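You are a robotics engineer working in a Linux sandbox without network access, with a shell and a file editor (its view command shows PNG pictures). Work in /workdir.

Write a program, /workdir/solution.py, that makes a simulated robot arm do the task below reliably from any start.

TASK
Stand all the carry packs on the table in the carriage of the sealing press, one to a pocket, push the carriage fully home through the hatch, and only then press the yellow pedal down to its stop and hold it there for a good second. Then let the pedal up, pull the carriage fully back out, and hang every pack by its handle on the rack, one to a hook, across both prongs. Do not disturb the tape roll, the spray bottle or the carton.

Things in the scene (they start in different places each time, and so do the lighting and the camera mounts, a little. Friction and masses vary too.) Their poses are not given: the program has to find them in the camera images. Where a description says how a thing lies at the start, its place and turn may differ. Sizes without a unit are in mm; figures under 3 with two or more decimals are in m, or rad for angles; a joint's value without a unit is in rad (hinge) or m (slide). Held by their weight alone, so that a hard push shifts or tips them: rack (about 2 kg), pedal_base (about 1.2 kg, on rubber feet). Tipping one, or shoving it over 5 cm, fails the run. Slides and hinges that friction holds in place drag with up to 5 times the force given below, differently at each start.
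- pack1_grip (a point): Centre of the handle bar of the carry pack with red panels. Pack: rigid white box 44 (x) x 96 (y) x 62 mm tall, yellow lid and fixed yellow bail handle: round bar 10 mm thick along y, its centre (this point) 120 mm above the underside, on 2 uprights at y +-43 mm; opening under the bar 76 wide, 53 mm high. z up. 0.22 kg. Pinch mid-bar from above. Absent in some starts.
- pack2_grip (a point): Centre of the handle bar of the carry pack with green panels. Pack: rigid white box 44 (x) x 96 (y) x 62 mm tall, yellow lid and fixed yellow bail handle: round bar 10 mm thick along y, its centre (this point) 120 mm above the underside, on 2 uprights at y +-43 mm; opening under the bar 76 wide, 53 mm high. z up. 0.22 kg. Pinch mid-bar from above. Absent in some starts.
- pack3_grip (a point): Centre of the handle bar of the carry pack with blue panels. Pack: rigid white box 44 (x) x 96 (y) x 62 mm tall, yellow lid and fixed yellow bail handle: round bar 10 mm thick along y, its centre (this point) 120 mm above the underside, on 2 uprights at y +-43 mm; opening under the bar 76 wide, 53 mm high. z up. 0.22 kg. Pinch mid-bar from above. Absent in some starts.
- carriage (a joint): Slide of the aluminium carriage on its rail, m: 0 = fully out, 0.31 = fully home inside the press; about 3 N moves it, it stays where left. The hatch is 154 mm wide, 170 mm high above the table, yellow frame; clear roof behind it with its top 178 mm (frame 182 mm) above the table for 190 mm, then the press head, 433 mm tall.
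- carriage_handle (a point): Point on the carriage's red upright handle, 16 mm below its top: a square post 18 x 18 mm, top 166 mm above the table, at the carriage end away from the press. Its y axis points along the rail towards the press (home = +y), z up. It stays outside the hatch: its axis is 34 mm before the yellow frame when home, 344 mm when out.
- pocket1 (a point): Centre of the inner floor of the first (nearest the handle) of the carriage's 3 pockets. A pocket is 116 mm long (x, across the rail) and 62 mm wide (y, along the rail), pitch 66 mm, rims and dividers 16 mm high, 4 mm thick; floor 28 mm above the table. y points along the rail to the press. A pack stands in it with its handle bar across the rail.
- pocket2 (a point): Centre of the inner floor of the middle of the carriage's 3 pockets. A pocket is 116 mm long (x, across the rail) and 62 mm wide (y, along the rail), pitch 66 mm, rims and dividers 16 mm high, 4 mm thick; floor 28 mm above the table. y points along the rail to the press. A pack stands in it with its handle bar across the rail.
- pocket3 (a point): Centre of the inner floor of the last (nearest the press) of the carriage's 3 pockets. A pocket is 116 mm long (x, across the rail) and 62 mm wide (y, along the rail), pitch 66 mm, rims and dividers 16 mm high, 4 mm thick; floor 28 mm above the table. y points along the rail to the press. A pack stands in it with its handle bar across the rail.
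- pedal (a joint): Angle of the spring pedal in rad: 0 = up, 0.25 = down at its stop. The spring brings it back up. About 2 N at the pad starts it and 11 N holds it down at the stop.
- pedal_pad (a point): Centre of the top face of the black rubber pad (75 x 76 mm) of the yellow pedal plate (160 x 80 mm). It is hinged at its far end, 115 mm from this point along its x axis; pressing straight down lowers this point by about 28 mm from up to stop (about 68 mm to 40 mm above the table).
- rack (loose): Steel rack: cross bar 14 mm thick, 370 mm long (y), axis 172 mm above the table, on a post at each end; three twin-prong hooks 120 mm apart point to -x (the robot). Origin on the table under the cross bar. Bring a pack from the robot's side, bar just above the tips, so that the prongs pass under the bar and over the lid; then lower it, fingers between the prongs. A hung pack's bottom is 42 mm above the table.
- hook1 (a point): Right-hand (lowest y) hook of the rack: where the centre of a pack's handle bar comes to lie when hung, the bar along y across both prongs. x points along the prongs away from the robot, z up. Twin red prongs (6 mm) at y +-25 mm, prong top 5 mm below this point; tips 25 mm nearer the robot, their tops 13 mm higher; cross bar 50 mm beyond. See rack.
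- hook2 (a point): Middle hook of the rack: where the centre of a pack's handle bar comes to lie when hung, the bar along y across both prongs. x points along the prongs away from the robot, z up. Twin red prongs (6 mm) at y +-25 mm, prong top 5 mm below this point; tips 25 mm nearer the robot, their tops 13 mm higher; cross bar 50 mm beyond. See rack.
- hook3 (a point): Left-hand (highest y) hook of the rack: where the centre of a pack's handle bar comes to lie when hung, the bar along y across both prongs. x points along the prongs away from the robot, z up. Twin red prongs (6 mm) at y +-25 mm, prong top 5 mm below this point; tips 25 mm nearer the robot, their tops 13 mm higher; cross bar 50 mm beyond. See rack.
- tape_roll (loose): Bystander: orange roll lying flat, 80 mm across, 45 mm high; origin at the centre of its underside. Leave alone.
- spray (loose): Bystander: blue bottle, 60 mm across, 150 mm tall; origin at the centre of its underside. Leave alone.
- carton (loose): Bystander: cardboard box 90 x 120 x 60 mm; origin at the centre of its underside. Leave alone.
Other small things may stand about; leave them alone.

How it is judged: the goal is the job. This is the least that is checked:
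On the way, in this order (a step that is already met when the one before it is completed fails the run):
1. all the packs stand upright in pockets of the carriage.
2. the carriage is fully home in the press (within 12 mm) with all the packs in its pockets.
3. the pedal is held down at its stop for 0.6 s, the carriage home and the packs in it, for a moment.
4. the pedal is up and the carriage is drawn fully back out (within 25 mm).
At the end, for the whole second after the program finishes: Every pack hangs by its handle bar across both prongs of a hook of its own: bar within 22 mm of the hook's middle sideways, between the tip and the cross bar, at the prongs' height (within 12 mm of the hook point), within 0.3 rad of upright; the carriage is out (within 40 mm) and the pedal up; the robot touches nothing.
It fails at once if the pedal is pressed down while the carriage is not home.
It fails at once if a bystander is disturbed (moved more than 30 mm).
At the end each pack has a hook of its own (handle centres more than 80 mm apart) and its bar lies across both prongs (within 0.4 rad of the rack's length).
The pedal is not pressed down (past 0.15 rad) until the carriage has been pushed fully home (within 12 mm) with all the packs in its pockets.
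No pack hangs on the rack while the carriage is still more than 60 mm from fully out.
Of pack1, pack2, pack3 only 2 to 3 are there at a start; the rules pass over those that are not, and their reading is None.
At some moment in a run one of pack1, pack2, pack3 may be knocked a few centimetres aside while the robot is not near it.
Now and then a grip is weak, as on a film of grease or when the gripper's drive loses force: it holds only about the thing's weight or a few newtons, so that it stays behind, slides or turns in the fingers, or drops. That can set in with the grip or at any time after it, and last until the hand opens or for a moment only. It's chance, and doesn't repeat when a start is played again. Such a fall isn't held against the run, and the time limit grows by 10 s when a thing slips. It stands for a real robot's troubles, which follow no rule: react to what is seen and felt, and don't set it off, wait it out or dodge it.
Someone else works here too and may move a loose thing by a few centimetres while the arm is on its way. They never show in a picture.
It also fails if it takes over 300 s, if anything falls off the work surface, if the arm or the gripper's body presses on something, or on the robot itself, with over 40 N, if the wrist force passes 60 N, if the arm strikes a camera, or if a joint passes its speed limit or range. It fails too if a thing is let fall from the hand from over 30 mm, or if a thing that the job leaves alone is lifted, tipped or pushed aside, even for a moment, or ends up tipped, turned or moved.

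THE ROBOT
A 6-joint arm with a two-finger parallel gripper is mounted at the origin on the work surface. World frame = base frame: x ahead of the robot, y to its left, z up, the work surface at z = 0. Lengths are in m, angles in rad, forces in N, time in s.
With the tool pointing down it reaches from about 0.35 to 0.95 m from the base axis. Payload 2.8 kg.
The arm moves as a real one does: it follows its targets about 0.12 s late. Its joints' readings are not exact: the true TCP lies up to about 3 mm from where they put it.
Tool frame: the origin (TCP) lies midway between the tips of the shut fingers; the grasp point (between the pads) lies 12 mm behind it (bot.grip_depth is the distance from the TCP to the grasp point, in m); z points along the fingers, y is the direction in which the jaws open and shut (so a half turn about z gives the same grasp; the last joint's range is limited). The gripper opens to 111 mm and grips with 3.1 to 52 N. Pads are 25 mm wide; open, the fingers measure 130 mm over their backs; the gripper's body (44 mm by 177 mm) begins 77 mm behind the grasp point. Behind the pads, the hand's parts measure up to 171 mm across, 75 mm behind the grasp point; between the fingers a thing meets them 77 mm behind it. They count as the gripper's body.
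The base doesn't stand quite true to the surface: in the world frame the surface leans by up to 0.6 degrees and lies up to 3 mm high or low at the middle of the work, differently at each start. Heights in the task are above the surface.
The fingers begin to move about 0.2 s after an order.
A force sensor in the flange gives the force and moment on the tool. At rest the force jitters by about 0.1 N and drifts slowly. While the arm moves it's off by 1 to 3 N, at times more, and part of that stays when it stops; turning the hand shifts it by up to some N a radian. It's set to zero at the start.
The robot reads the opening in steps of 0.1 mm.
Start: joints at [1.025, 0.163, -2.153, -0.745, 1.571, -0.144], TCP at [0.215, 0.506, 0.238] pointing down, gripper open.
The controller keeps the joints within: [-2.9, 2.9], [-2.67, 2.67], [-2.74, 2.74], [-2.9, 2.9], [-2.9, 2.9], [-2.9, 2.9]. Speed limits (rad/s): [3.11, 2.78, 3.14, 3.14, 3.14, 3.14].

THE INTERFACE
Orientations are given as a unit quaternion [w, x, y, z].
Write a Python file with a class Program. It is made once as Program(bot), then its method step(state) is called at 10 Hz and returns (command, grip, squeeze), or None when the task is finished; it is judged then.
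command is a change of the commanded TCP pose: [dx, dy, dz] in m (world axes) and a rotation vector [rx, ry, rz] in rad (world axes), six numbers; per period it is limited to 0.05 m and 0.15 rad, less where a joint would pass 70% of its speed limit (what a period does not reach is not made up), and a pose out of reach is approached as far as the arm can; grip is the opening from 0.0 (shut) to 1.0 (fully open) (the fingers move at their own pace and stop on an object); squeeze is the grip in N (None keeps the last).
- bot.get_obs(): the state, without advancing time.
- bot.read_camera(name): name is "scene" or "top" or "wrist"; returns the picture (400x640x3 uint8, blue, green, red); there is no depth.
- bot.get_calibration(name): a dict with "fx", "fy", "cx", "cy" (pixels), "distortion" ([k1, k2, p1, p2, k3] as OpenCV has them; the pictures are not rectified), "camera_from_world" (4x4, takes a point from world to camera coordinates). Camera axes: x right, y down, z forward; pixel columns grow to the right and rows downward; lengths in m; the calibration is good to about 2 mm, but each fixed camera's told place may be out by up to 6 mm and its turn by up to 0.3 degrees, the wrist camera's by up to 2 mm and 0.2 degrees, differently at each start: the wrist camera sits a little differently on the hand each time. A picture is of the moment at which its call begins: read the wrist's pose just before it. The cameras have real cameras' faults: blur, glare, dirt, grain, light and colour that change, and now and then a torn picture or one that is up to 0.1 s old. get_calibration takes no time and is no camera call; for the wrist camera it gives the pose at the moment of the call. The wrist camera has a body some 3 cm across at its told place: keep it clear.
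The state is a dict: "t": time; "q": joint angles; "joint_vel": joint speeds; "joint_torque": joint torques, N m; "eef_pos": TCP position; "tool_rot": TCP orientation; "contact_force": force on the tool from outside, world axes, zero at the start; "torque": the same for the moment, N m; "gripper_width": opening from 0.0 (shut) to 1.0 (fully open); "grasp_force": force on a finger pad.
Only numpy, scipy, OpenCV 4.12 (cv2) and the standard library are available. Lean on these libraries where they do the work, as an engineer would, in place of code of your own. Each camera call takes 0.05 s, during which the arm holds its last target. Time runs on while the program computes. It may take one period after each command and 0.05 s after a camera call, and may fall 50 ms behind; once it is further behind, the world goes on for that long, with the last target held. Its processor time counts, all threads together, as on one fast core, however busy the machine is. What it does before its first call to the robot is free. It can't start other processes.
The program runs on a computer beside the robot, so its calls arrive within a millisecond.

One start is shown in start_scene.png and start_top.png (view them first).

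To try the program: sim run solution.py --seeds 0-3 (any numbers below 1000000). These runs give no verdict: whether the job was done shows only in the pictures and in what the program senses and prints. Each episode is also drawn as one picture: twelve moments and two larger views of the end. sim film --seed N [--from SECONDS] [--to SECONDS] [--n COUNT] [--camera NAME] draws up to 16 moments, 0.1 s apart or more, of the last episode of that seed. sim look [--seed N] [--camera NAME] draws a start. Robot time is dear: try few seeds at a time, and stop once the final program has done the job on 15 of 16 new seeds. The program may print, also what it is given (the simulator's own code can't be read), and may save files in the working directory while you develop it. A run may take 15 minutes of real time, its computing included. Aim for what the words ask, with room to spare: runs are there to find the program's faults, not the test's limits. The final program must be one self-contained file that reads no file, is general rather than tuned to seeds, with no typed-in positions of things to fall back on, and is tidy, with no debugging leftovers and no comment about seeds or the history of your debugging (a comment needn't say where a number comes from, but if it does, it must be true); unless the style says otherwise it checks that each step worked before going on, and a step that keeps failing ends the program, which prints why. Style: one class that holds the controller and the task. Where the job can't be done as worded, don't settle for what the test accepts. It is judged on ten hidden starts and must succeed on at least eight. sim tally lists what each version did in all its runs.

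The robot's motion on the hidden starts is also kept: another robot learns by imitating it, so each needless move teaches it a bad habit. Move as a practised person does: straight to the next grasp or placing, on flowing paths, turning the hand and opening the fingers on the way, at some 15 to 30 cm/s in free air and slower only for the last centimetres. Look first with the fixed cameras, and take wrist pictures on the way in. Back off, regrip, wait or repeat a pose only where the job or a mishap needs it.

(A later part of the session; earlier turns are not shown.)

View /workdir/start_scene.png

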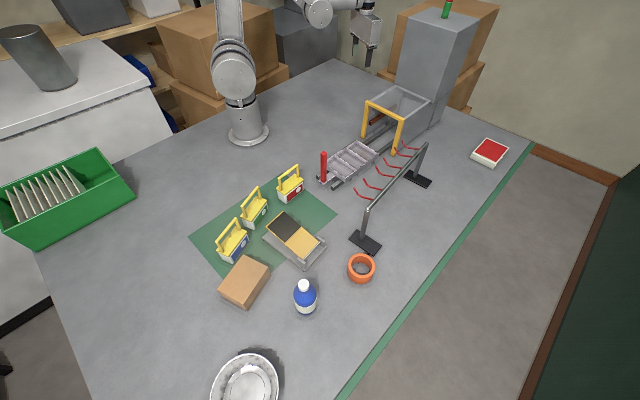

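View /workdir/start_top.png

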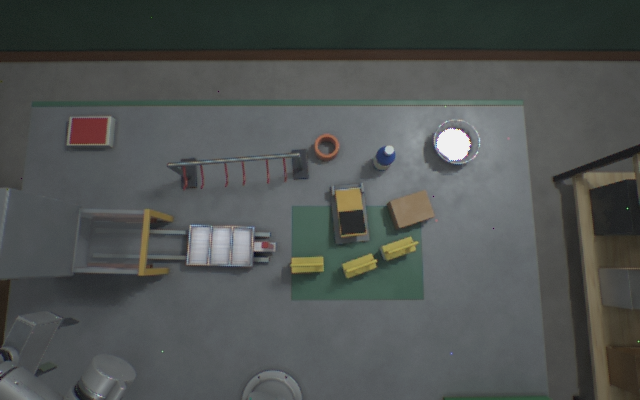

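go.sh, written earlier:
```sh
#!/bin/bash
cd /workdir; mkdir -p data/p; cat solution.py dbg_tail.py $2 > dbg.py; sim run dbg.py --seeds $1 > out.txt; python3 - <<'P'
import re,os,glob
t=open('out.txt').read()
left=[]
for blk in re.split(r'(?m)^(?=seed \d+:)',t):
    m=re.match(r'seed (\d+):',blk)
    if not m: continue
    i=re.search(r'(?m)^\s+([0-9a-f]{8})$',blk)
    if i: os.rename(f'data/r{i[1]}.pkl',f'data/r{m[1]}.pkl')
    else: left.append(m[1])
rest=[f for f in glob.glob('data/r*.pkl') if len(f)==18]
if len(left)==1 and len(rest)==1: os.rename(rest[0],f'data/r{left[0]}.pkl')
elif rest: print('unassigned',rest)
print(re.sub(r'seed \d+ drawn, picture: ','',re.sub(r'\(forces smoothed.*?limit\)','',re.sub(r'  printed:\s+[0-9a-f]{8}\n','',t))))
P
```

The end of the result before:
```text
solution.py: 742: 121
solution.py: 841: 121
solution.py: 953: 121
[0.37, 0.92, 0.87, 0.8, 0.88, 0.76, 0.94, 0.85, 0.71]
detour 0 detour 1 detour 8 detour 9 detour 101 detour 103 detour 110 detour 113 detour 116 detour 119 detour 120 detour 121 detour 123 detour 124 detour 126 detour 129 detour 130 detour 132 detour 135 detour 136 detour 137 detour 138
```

```bash
cd /workdir && cat -n solution.py | sed -n 1,520p
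```

```bash
cd /workdir && cat -n solution.py | sed -n 520,800p
```

```bash
cd /workdir && cat -n solution.py | sed -n 800,1200p; cat go.sh dbg_tail.py plot.py sum.py
```

```text
     1	"""Load the carry packs into the sealing press, work the pedal, and hang the packs on the rack.
     2	
     3	Things are found by laying their 3-D outlines on the colour edges in the pictures: first in the two
     4	fixed cameras, then in wrist pictures taken on the way in. Units are m, rad, N and s.
     5	
     6	A pose is [x, y, z, yaw, pitch, roll]. A pack's pose is that of the centre of its bar, with x along
     7	the bar. The hand's pose is that of its grasp point; at zero angles it points down with the jaws
     8	along y, so it has the angles of a pack that it holds squarely.
     9	"""
    10	import itertools
    11	from collections import deque
    12	from types import SimpleNamespace
    13	
    14	import cv2
    15	import numpy as np
    16	from scipy.optimize import differential_evolution, least_squares
    17	from scipy.spatial.transform import Rotation
    18	
    19	cv2.setNumThreads(1)
    20	
    21	
    22	# ---------------------------------------------------------------------- geometry
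    23	
    24	def box(x, y, z):
    25	    """Corners of a box, from its three ranges."""
    26	    return np.array(list(itertools.product(x, y, z)), float)
    27	
    28	
    29	def rod(a, b, radius):
    30	    """Points on a round bar with round ends."""
    31	    ball = np.array([d for d in itertools.product((-1, 0, 1), repeat=3) if any(d)], float)
    32	    ball *= radius / np.linalg.norm(ball, axis=1, keepdims=True)
    33	    return np.vstack([ball + a, ball + b])
    34	
    35	
    36	def rotation(pose):
    37	    return Rotation.from_euler("ZYX", pose[3:])
    38	
    39	
    40	def placed(points, pose):
    41	    """Points of the pose's frame, in the world."""
    42	    return np.asarray(points) @ rotation(pose).as_matrix().T + pose[:3]
    43	
    44	
    45	def local(points, pose):
    46	    """Points of the world, in the pose's frame."""
    47	    return (np.asarray(points) - pose[:3]) @ rotation(pose).as_matrix()
    48	
    49	
    50	def shifted(pose, x=0.0, y=0.0, z=0.0, yaw=0.0, roll=0.0):
    51	    """The pose at an offset from pose, whose own tilt is left out."""
    52	    c, s = np.cos(pose[3]), np.sin(pose[3])
    53	    return np.array([pose[0] + c * x - s * y, pose[1] + s * x + c * y, pose[2] + z, pose[3] + yaw, 0, roll])
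    54	
    55	
    56	def at_height(pose, z):
    57	    return np.r_[pose[:2], z, pose[3:]]
    58	
    59	
    60	def apart(a, b):
    61	    return np.hypot(*(a[:2] - b[:2]))
    62	
    63	
    64	def tilt(pose):
    65	    return np.abs(pose[4:]).max()
    66	
    67	
    68	def facing(pose, yaw):
    69	    """The pose or its half-turned twin, whichever is nearer to yaw."""
    70	    turns = round((yaw - pose[3]) / np.pi)
    71	    return np.r_[pose[:3], pose[3] + turns * np.pi, pose[4:] * (-1) ** (turns % 2)]
    72	
    73	
    74	def gap(pose, half, other, other_half):
    75	    """Distance between two rectangles (pose, half sizes) seen from above; negative if they overlap."""
    76	    turn = pose[3] - other[3]
    77	    spans = np.abs([[np.cos(turn), np.sin(turn)], [np.sin(turn), np.cos(turn)]])
    78	    dx, dy = other[:2] - pose[:2]
    79	    gaps = []
    80	    for yaw, own, far in ((pose[3], half, other_half), (other[3], other_half, half)):
    81	        c, s = np.cos(yaw), np.sin(yaw)
    82	        gaps.extend(np.abs([c * dx + s * dy, c * dy - s * dx]) - own - spans @ far)
    83	    return max(gaps)
    84	
    85	
    86	# ---------------------------------------------------------------------- the things
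    87	
    88	HOOKS = (-0.12, 0.0, 0.12)              # along the rack, from its middle hook
    89	POCKETS = (0.088, 0.154, 0.220)         # along the rail, from the carriage's post
    90	POCKET_FLOOR = 0.028
    91	HOME_GAP, STROKE = 0.034, 0.310         # post to hatch frame when home; travel of the carriage
    92	POST_WIDTH = 0.018
    93	PEDAL_ANGLE = 0.25
    94	PRONGS = [hook + side for hook in HOOKS for side in (-0.025, 0.025)]
    95	PRONG_LINE = [(-0.025, 0.010), (-0.009, -0.007), (0.004, -0.008), (0.042, 0.008)]   # (x, z) from the hook
    96	
    97	# A model has convex parts of one colour for the outline fit, and flat patches (height, rectangles) of that
    98	# colour for the coarse search. height is that of its origin; turn is how far it may turn when it is moved.
    99	PACK = SimpleNamespace(
   100	    name="packs", colour="yellow", height=0.120, turn=0.45,
   101	    patches=[(-0.058, [(-0.047, 0.047, -0.021, 0.021)])],
   102	    parts=[box((-0.0487, 0.0487), (-0.023, 0.023), (-0.068, -0.059)), rod((-0.043, 0, 0), (0.043, 0, 0), 0.005)]
   103	    + [rod((x, 0, -0.058), (x, 0, 0), 0.005) for x in (-0.043, 0.043)])
   104	POST = SimpleNamespace(
   105	    name="carriage handle", colour="red", height=0.150, turn=0.0,
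   106	    patches=[(z, [(-0.007, 0.007, -0.007, 0.007)]) for z in (-0.07, -0.03, 0.01)],
   107	    parts=[box((-0.008, 0.008), (-0.008, 0.008), (-0.124, 0.016))])
   108	FRAME = SimpleNamespace(
   109	    name="hatch", colour="amber", height=0.182, turn=0.0,
   110	    patches=[(0, [(-0.09, 0.09, 0.002, 0.012)])],
   111	    parts=[box((-0.092, 0.092), (0, 0.014), (-0.012, 0))]
   112	    + [box(x, (0, 0.014), (-0.182, -0.002)) for x in ((-0.092, -0.075), (0.075, 0.092))])
   113	RACK = SimpleNamespace(
   114	    name="rack", colour="red", height=0.162, turn=0.12,
   115	    patches=[(0, [(-0.025, 0.04, y - 0.001, y + 0.001) for y in PRONGS])],
   116	    parts=[rod((x0, y, z0), (x1, y, z1), 0.003)
   117	           for y in PRONGS for (x0, z0), (x1, z1) in itertools.pairwise(PRONG_LINE)])
   118	PEDAL = SimpleNamespace(
   119	    name="pedal", colour="amber", height=0.068, turn=0.45,
   120	    patches=[(-0.02, [(0.038, 0.108, -0.038, 0.038)]), (0.005, [(-0.046, -0.042, -0.038, 0.038)])],
   121	    parts=[Rotation.from_euler("y", PEDAL_ANGLE).apply(box(x, (-0.04, 0.04), (-0.010, -0.003)))
   122	           for x in ((0.0375, 0.112), (-0.045, -0.0375))])
   123	
   124	PACK_HALF = (0.049, 0.023)
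   125	PACK_BODY = [box((-0.052, 0.052), (-0.026, 0.026), (-0.120, -0.055)),       # box and handle, a little oversize
   126	             box((-0.051, 0.051), (-0.008, 0.008), (-0.058, 0.008))]
   127	PACK_POINTS = np.array(                                                     # spread over the lid and the handle
   128	    [(x, y, -0.063) for x in np.linspace(-0.046, 0.046, 7) for y in np.linspace(-0.021, 0.021, 4)]
   129	    + [(x, 0, 0) for x in np.linspace(-0.043, 0.043, 9)]
   130	    + [(x, 0, z) for x in (-0.043, 0.043) for z in np.linspace(-0.05, -0.01, 5)])
   131	LID = np.array([0, 0, -0.06])
   132	
   133	
   134	def thing(model, pose):
   135	    """What is known of a thing: its pose, its wrist sightings on this approach, and whether the last is confirmed."""
   136	    return SimpleNamespace(model=model, pose=pose, sightings=[], sure=False)
   137	
   138	
   139	# ---------------------------------------------------------------------- vision
   140	
   141	def make_lens(cal):
   142	    """Rectifying maps of a camera. error is how far it sees things from where they are."""
   143	    k = np.array([[cal["fx"], 0, cal["cx"]], [0, cal["fy"], cal["cy"]], [0, 0, 1]])
   144	    maps = cv2.initUndistortRectifyMap(k, np.asarray(cal["distortion"], float), None, k, (640, 400), cv2.CV_16SC2)
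   145	    return SimpleNamespace(k=k, maps=maps, error=np.zeros(3))
   146	
   147	
   148	def make_view(picture, cal, lens, close=False):
   149	    """Rectify a picture and make maps of how yellow, amber and red each pixel is. close: a wrist picture."""
   150	    image = cv2.remap(picture, *lens.maps, cv2.INTER_LINEAR, borderMode=cv2.BORDER_REPLICATE)
   151	    image = cv2.GaussianBlur(image.astype(np.float32), (0, 0), 0.8)
   152	    few = image[::8, ::8].reshape(-1, 3)
   153	    tint = (np.ptp(few, axis=1) + 3) / (few.max(axis=1) + 3)
   154	    white = np.median(few[tint <= np.percentile(tint, 30)], axis=0)
   155	    white *= (np.median(few) + 1) / (white.mean() + 1e-3)
   156	    b, g, r = (channel / np.float32(w + 1) for channel, w in zip(cv2.split(image), white))
   157	    level = np.maximum(np.maximum(r, g), b) + 0.15
   158	    colours = {"yellow": np.minimum(r, g) - b - 0.5 * np.abs(r - g),
   159	               "amber": np.minimum(r, g) - b - 0.5 * np.maximum(g - r, 0.2 * (r - g)),
   160	               "red": np.minimum(r - 2 * g + b, r - np.maximum(g, b))}
   161	    matrix = lens.k @ np.asarray(cal["camera_from_world"])[:3]
   162	    matrix[:, 3] += matrix[:, :3] @ lens.error
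   163	    return SimpleNamespace(image=image, matrix=matrix, focal=lens.k[0, 0], close=close,
   164	                           blocked=np.zeros(level.shape, np.uint8),
   165	                           maps={name: np.clip(2 * colour / level, 0, 1) for name, colour in colours.items()})
   166	
   167	
   168	def project(view, points):
   169	    cam = points @ view.matrix[:, :3].T + view.matrix[:, 3]
   170	    return cam[..., :2] / np.maximum(cam[..., 2:], 0.01)
   171	
   172	
   173	def sample(image, pixels):
   174	    return cv2.remap(image, pixels.astype(np.float32), None, cv2.INTER_LINEAR)
   175	
   176	
   177	def cover(view, parts):
   178	    """Mask of the pixels that the convex parts cover."""
   179	    mask = np.zeros_like(view.blocked)
   180	    for part in parts:
   181	        hull = cv2.convexHull(np.clip(16 * project(view, part), -1e5, 1e5).astype(np.int32))
   182	        cv2.fillConvexPoly(mask, hull, 1, shift=4)
   183	    return mask
   184	
   185	
   186	def block_out(view, parts, pose, margin=5):
   187	    """Ignore the pixels that show a thing already known."""
   188	    mask = cover(view, [placed(part, pose) for part in parts])
   189	    view.blocked |= cv2.dilate(mask, np.ones((margin, margin), np.uint8))
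   190	
   191	
   192	def outline(view, parts):
   193	    """Points on the visible outline of the parts, and the outward normals there in the picture."""
   194	    points, normals = [], []
   195	    for part in parts:
   196	        pixels = project(view, part)
   197	        order = cv2.convexHull(pixels.astype(np.float32), returnPoints=False)[:, 0]
   198	        order = np.append(order, order[0])
   199	        edges = np.diff(pixels[order], axis=0)
   200	        lengths = np.linalg.norm(edges, axis=1) + 1e-9
   201	        arc = np.append(0, np.cumsum(lengths))
   202	        at = np.arange(0.5, arc[-1], 5 if view.close else 2)
   203	        edge = np.searchsorted(arc, at) - 1
   204	        share = ((at - arc[edge]) / lengths[edge])[:, None]
   205	        points.append(part[order[edge]] * (1 - share) + part[order[edge + 1]] * share)
   206	        normals.append(edges[edge, ::-1] * (1, -1) / lengths[edge, None])
   207	    points, normals = np.vstack(points), np.vstack(normals)
   208	    pixels = project(view, points)
   209	    keep = np.all((pixels > 5) & (pixels < np.array(view.blocked.shape[::-1]) - 6), axis=1)
   210	    points, normals, pixels = points[keep], normals[keep], pixels[keep]
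   211	    (u, v), (u_out, v_out) = np.rint(pixels).astype(int).T, np.rint(pixels + 2.5 * normals).astype(int).T
   212	    keep = (view.blocked[v, u] == 0) & (cover(view, parts)[v_out, u_out] == 0)
   213	    return points[keep], normals[keep]
   214	
   215	
   216	def find_edges(view, colour, points, normals, reach):
   217	    """Where the colour ends along each normal, within reach pixels, and whether it does so clearly."""
   218	    pixels = project(view, points)
   219	    steps = np.arange(-reach - 1, reach + 1.1, 0.5)
   220	    profile = sample(view.maps[colour], pixels[:, None] + steps[:, None] * normals[:, None])
   221	    fall, steps = np.maximum(profile[:, :-4] - profile[:, 4:], 0), steps[2:-2]
   222	    best = np.argmax(fall * (1 - 0.5 * (steps / reach) ** 2), axis=1)
   223	    peak = fall[np.arange(len(best)), best]
   224	    weight = np.maximum(fall - 0.6 * peak[:, None], 0) * (np.abs(steps - steps[best, None]) <= 2.5) + 1e-9
   225	    edges = pixels + (weight @ steps / weight.sum(axis=1))[:, None] * normals
   226	    if view.close and reach <= 4:
   227	        # Things are many pixels wide here: put the edge half way between the colours on its two sides.
   228	        steps = np.arange(-3, 3.1, 0.5)
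   229	        colours = sample(view.image, edges[:, None] + steps[:, None] * normals[:, None])
   230	        colours = colours - colours[:, -1:]
   231	        inside = np.sum(colours * colours[:, :1], axis=2) / (np.sum(colours[:, :1] ** 2, axis=2) + 1)
   232	        edges += (np.trapezoid(np.clip(inside, 0, 1), steps) + steps[0])[:, None] * normals
   233	    return edges, peak > 0.07
   234	
   235	
   236	def fit(views, model, guess, spread, reaches):
   237	    """The pose that lays the model's outline on the colour edges, and the share of the outline that lies there.
   238	
   239	    spread says how far each of the pose's values is likely to be from the guess (0: fixed). There is one
   240	    round for each of the reaches, the distances in pixels over which edges are sought."""
   241	    unit = np.diag(spread)[np.flatnonzero(spread)]
   242	
   243	    def misses(z):
   244	        pose = guess + z @ unit
   245	        turn = rotation(pose).as_matrix().T
   246	        return np.concatenate([np.sum((project(view, points @ turn + pose[:3]) - edges) * normals, axis=1)
   247	                               for view, points, normals, edges in matches])
   248	
   249	    z = np.zeros(len(unit))
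   250	    for reach in reaches:
   251	        pose = guess + z @ unit
   252	        parts = [placed(part, pose) for part in model.parts]
   253	        matches, total = [], 0
   254	        for view in views:
   255	            points, normals = outline(view, parts)
   256	            if len(points):
   257	                edges, clear = find_edges(view, model.colour, points, normals, reach)
   258	                matches.append((view, local(points[clear], pose), normals[clear], edges[clear]))
   259	                total += len(points)
   260	        if sum(len(match[1]) for match in matches) < 12:
   261	            return guess, 0.0
   262	        z = least_squares(lambda z: np.append(misses(z), z), z, loss="soft_l1", f_scale=max(0.5, reach / 8),
   263	                          x_scale="jac", max_nfev=8, ftol=1e-3).x
   264	    return guess + z @ unit, np.sum(np.abs(misses(z)) < (2.2 if views[0].close else 1.5)) / total
   265	
   266	
   267	def search(views, model, centre, half, yaws, count, cell=0.004):
   268	    """The few poses, within half of centre, at which the model's patches stand out best from their surroundings."""
   269	    size = 5 + int(max(np.hypot(max(-x0, x1), max(-y0, y1))
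   270	                       for _, rects in model.patches for x0, x1, y0, y1 in rects) / cell)
   271	    nx, ny = (np.asarray(half) / cell).astype(int) + size
   272	    grid = np.stack(np.meshgrid(np.arange(-nx, nx + 1), np.arange(-ny, ny + 1)), axis=-1) * cell + centre[:2]
< truncated lines 273-274 >
...(view.maps[model.colour], 0.6) * (1 - view.blocked) for view in views]
   275	    for height, rects in model.patches:
   276	        plane = np.dstack([grid, np.full(grid.shape[:2], centre[2] + height)])
   277	        seen = np.mean([sample(colour, project(view, plane)) for view, colour in zip(views, maps)], axis=0)
   278	        for score, yaw in zip(scores, yaws):
   279	            inside = np.zeros((2 * size + 1, 2 * size + 1), np.uint8)
   280	            for x0, x1, y0, y1 in rects:
   281	                corners = placed([(x0, y0, 0), (x1, y0, 0), (x1, y1, 0), (x0, y1, 0)], np.array([0, 0, 0, yaw, 0, 0]))
   282	                cv2.fillConvexPoly(inside, np.rint(16 * (corners[:, :2] / cell + size)).astype(np.int32), 1, shift=4)
   283	            around = cv2.dilate(inside, np.ones((7, 7), np.uint8)) - inside
   284	            kernel = (inside / inside.sum() - around / around.sum()).astype(np.float32)
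   285	            score += cv2.matchTemplate(seen, kernel, cv2.TM_CCORR) / len(model.patches)
   286	    best, which = scores.max(axis=0), scores.argmax(axis=0)
   287	    poses = []
   288	    for _ in range(count):
   289	        _, peak, _, (u, v) = cv2.minMaxLoc(best)
   290	        if peak < 0.04:
   291	            break
   292	        poses.append(np.array([*grid[v + size, u + size], centre[2], yaws[which[v, u]], 0, 0]))
   293	        cv2.circle(best, (u, v), int(0.04 / cell), 0, -1)
   294	    return poses
   295	
   296	
   297	def search_fallen(views, near, reach=0.3):
   298	    """The pack pose, at any tilt, that best explains the unblocked yellow around near, and the views that show it."""
   299	    masks = [cv2.morphologyEx(np.uint8(view.maps["yellow"] > 0.3) * (1 - view.blocked), cv2.MORPH_OPEN, np.ones((2, 2)))
   300	             for view in views]
   301	    side = np.arange(-reach, reach, 0.01)
   302	    grid = np.stack(np.meshgrid(near[0] + side, near[1] + side, np.arange(0.02, 0.18, 0.01)), axis=-1)
   303	    votes = np.prod([0.05 + sample(cv2.blur(np.float32(mask), (11, 11)), project(view, grid.reshape(len(side), -1, 3)))
   304	                     for view, mask in zip(views, masks)], axis=0)
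   305	    centre = grid.reshape(-1, 3)[np.argmax(votes)]
   306	    evidence = []
   307	    for view, mask in zip(views, masks):
   308	        scale = view.focal / (view.matrix[2] @ np.append(centre, 1))        # pixels per m
   309	        pixels = np.argwhere(mask)[:, ::-1]
   310	        pixels = pixels[np.linalg.norm(pixels - project(view, centre), axis=1) < 0.1 * scale]
   311	        if len(pixels) > 20 and len(evidence) < 2:
   312	            distance = cv2.distanceTransform(1 - (mask | view.blocked), cv2.DIST_L2, 3) / scale
   313	            evidence.append((view, scale, np.float32(pixels[::max(1, len(pixels) // 40)]), distance))
   314	    if not evidence:
   315	        return near, []
   316	    middle = PACK_POINTS.mean(axis=0)
   317	
   318	    def cost(trials):
   319	        """Depth under the table, plus how far the yellow is from the pack and the pack from the yellow."""
   320	        turns = Rotation.from_euler("ZYX", trials[3:].T).as_matrix().transpose(0, 2, 1)
   321	        points = (PACK_POINTS - middle) @ turns + trials[:3].T[:, None]
   322	        lowest = ((PACK_BODY[0] - middle) @ turns)[..., 2].min(axis=1) + trials[2]
   323	        total = np.maximum(-0.012 - lowest, 0)
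   324	        for view, scale, yellow, distance in evidence:
   325	            pixels = np.float32(project(view, points))
   326	            dx, dy = (pixels[:, :, None, axis] - yellow[:, axis] for axis in (0, 1))
   327	            total += np.clip(np.sqrt((dx * dx + dy * dy).min(axis=1)) / scale, 0.004, 0.02).mean(axis=1)
   328	            total += np.minimum(sample(distance, pixels), 0.012).mean(axis=1)
   329	        return total
   330	
   331	    bounds = [(c - 0.06, c + 0.06) for c in centre] + [(-np.pi / 2, np.pi / 2), (-1.6, 1.6), (-1.9, 1.9)]
   332	    best = differential_evolution(cost, bounds, strategy="randtobest1bin", popsize=30, maxiter=70, tol=0.02,
   333	                                  polish=False, vectorized=True, updating="deferred", rng=0).x
   334	    return np.r_[placed(-middle, best), best[3:]], [view for view, *_ in evidence]
   335	
   336	
   337	# ---------------------------------------------------------------------- controller and task
   338	
   339	PERIOD = 0.1
   340	FAST, NEAR, CLOSE, SLOW = 0.28, 0.15, 0.1, 0.04     # speeds, from free air to the last centimetres
   341	TURN = 1.3                                          # turning speed
   342	DOWN = Rotation.from_euler("x", np.pi)
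   343	HAND_HALF = (0.025, 0.089)                          # the gripper's body, seen from above
   344	FULL_WIDTH, FINGER_SPEED, FINGER_DELAY = 0.111, 0.12, 0.2
   345	BAR_OPENING, HOOK_OPENING = 0.036, 0.030
   346	POST_OPENING, HATCH_OPENING, POST_HOLD = 0.046, 0.031, 0.0195
   347	PACK_SQUEEZE, SWING_SQUEEZE, POST_SQUEEZE = 22.0, 5.0, 13.0
   348	BAR_DEPTH = 0.006                                   # of a held pack's bar, behind the grasp point
   349	ENTRY, LANE, OVER_TIPS = -0.064, -0.040, 0.032      # a bar from its hook: coming down; just before the tips; above
   350	PEDAL_HOLD, PEDAL_FORCE = 1.3, 19.0
   351	TRIES = 4
   352	WORK_CENTRE, WORK_HALF = (0.6, 0.0), (0.35, 0.62)   # the part of the table that is searched
   353	LEVEL = np.array([0.01, 0.01, 0, 0.1, 0, 0])        # spread of a thing that stands on the table
   354	PACK_YAWS = np.arange(0, np.pi, np.pi / 16)
   355	
   356	
   357	class Program:
   358	    """The job is a generator that yields one command a period; a step that keeps failing raises RuntimeError."""
   359	
   360	    def __init__(self, bot):
   361	        self.bot = bot
   362	        self.lenses = {name: make_lens(bot.get_calibration(name)) for name in ("top", "scene", "wrist")}
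   363	        self.state = bot.get_obs()
   364	        self.sent = self.hand()                     # the pose last commanded
   365	        self.lead = self.sent.copy()                # runs along the route; the command is its moving average
   366	        self.trail = deque([self.sent] * 3, maxlen=3)
   367	        self.opening, self.squeeze = FULL_WIDTH, PACK_SQUEEZE
   368	        self.post = self.frame = self.rack = self.pedal = None
   369	        self.packs = []
   370	        self.surveyed_post = None                   # as the fixed cameras saw it, until they have been corrected
   371	        self.held, self.grips = None, []            # the pack in the hand, and measurements of how it sits there
   372	        self.job = self.run()
   373	
   374	    def step(self, state):
   375	        self.state = state
   376	        try:
   377	            return next(self.job, None)
   378	        except RuntimeError as reason:
   379	            print(f"Stopped at {state['t']:.1f} s: {reason}")
   380	            return None
   381	
   382	    def run(self):
   383	        yield from self.survey()
   384	        self.opening = BAR_OPENING
   385	        yield from self.clear_press_head(self.next_to_load()[0].pose)
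   386	        yield from self.shift_packs(self.pocket_of, self.next_to_load, self.load)
   387	        yield from self.slide(home=True)
   388	        yield from self.tread()
   389	        yield from self.slide(home=False)
   390	        yield from self.shift_packs(self.hook_of, self.next_to_hang, self.hang)
   391	        yield from self.wait(0.2)
   392	        print(f"Done: {len(self.packs)} packs sealed and seen hanging on the rack")
   393	
   394	    # ------------------------------------------------------------------ senses
   395	
   396	    def hand(self):
   397	        tool = Rotation.from_quat(self.state["tool_rot"], scalar_first=True)
   398	        return np.r_[self.state["eef_pos"] - tool.apply((0, 0, self.bot.grip_depth)), (tool * DOWN).as_euler("ZYX")]
   399	
   400	    def width(self):
   401	        return self.state["gripper_width"] * FULL_WIDTH
   402	
   403	    def force(self):
   404	        return np.array(self.state["contact_force"])
   405	
   406	    def fixed_view(self, name, shots=1):
   407	        picture = np.mean([self.bot.read_camera(name) for _ in range(shots)], axis=0).astype(np.uint8)
   408	        return make_view(picture, self.bot.get_calibration(name), self.lenses[name])
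   409	
   410	    def wrist_view(self):
   411	        """A wrist picture with the gripper blocked out."""
   412	        self.state = self.bot.get_obs()
   413	        cal = self.bot.get_calibration("wrist")
   414	        view = make_view(self.bot.read_camera("wrist"), cal, self.lenses["wrist"], close=True)
   415	        half = self.width() / 2
   416	        parts = [box((-0.05, 0.024), (-0.09, 0.09), (0.084, 0.10))]
   417	        for side in (-1, 1):
   418	            parts.append(box((-0.014, 0.014), (side * (half - 0.001), side * (half + 0.011)), (-0.013, 0.08)))
   419	            parts.append(box((-0.016, 0.016), (side * half, side * (half + 0.034)), (0.068, 0.09)))
   420	        block_out(view, parts, self.hand())
   421	        return view
   422	
   423	    # ------------------------------------------------------------------ motion
   424	
   425	    def tick(self):
   426	        """Send one command."""
   427	        self.trail.append(self.lead.copy())
   428	        before, self.sent = self.sent, np.mean(self.trail, axis=0)
   429	        tip = (0, 0, -self.bot.grip_depth)
   430	        turn = (rotation(self.sent) * rotation(before).inv()).as_rotvec()
   431	        yield np.r_[placed(tip, self.sent) - placed(tip, before), turn], self.opening / FULL_WIDTH, self.squeeze
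   432	
   433	    def wait(self, seconds):
   434	        for _ in range(round(seconds / PERIOD)):
   435	            yield from self.tick()
   436	
   437	    def halt(self):
   438	        """Stay where the hand is now, rather than catch up with the command. Always True."""
   439	        self.lead = np.r_[self.hand()[:3], self.sent[3:]]
   440	        self.trail.extend([self.lead.copy()] * self.trail.maxlen)
   441	        return True
   442	
   443	    def follow(self, route, until=None, settle=0.0):
   444	        """Run through the (pose, speed) legs that route() gives, which may shift on the way.
   445	
   446	        until() is asked every period, also for settle seconds after the last leg. If it says yes,
   447	        the route is broken off and the result is False."""
   448	        leg, rest = 0, round(settle / PERIOD)
   449	        while leg < len(route()) or rest > 0:
   450	            if until and until():
   451	                return False
   452	            legs, time = route(), PERIOD
   453	            if leg == len(legs):
   454	                rest -= 1
   455	            while leg < len(legs) and time > 0:
   456	                pose, speed = legs[leg]
   457	                way = pose - self.lead
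   458	                needed = max(np.linalg.norm(way[:3]) / speed, np.linalg.norm(way[3:]) / TURN, 1e-6)
   459	                self.lead = self.lead + way * min(1, time / needed)
   460	                leg += needed <= time
   461	                time -= needed
   462	            yield from self.tick()
   463	        return True
   464	
   465	    def go(self, *legs, until=None, settle=0.0):
   466	        return (yield from self.follow(lambda: legs, until, settle))
   467	
   468	    def bump(self, limit):
   469	        """A test that halts the hand when the force differs by over limit from the present one."""
   470	        start = self.force()
   471	        return lambda: np.linalg.norm(self.force() - start) > limit and self.halt()
   472	
   473	    def blocks(self, without=None, rack=True):
   474	        """What stands in the way, as (pose, half sizes, height of the top)."""
   475	        blocks = [(self.post.pose, (0.009, 0.009), 0.166),
   476	                  (shifted(self.post.pose, y=POCKETS[1]), (0.062, 0.101), 0.044),
   477	                  (shifted(self.frame.pose, y=0.102), (0.092, 0.102), 0.182),
   478	                  (shifted(self.pedal.pose, x=0.03), (0.1, 0.05), 0.075)]
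   479	        if rack:
   480	            blocks += [(shifted(self.rack.pose, x=0.015), (0.043, 0.148), 0.177),
   481	                       (shifted(self.rack.pose, x=0.05), (0.008, 0.193), 0.18)]
   482	        for pack in self.packs:
   483	            if pack is not without:
   484	                body = placed(PACK_BODY[0], pack.pose)
   485	                corners = local(np.vstack([body, pack.pose[:3]]), shifted(pack.pose))[:, :2]
   486	                low, high = corners.min(axis=0), corners.max(axis=0)
   487	                top = max(pack.pose[2] + 0.005, body[:, 2].max())
   488	                blocks.append((shifted(pack.pose, *(low + high) / 2), (high - low) / 2 - 0.003, top))
   489	        return blocks
   490	
   491	    def arch(self, goal):
   492	        """Poses along the shortest way to goal that passes over everything in between."""
   493	        half, below = (PACK_HALF, PACK.height) if self.held else ((0.013, 0.03), 0.012)
   494	        start, blocks = self.lead, self.blocks(without=self.held)
   495	        length = max(apart(start, goal), 0.1 * abs(goal[3] - start[3]), 0.001)
   496	        shares = np.linspace(0, 1, int(length / 0.012) + 2)
   497	
   498	        def over(turned_by):
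   499	            """The way on which the hand's turn is finished at that share of the distance."""
   500	            def pose_at(share):
   501	                return start + np.repeat([share, min(1, share / turned_by)], 3) * (goal - start)
   502	
   503	            profile = [(0, start[2]), (1, goal[2]), (0, -1), (1, -1)]
   504	            for share in shares:
   505	                pose, margin = pose_at(share), 0.006 + min(0.014, 0.5 * length * min(share, 1 - share))
   506	                profile += [(share, top + below + 0.022) for *block, top in blocks if gap(pose, half, *block) < margin]
   507	            profile = np.array(profile)
   508	            hull = profile[cv2.convexHull(profile.astype(np.float32), returnPoints=False)[:, 0]]
   509	            ridge = np.array(sorted((share, z) for share, z in hull if z > 0 and (share < 1 or z > goal[2]))
   510	                             + [(1, goal[2])])
   511	            if turned_by < 1:
   512	                ridge = np.insert(ridge, np.searchsorted(ridge[:, 0], turned_by),
   513	                                  (turned_by, np.interp(turned_by, *ridge.T)), axis=0)
   514	            return [at_height(pose_at(share), z) for share, z in ridge]
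   515	
   516	        shares_of_turn = (1, 0.6) if self.held and length < 0.25 else (1,)
   517	        return min(map(over, shares_of_turn), key=lambda way: round(max(pose[2] for pose in way), 2))
   518	
   519	    def close_in(self, target, goal, drop, sight_range, until=None):
   520	        """Go to drop above goal() and come down to it, watching the target once within sight_range.
```

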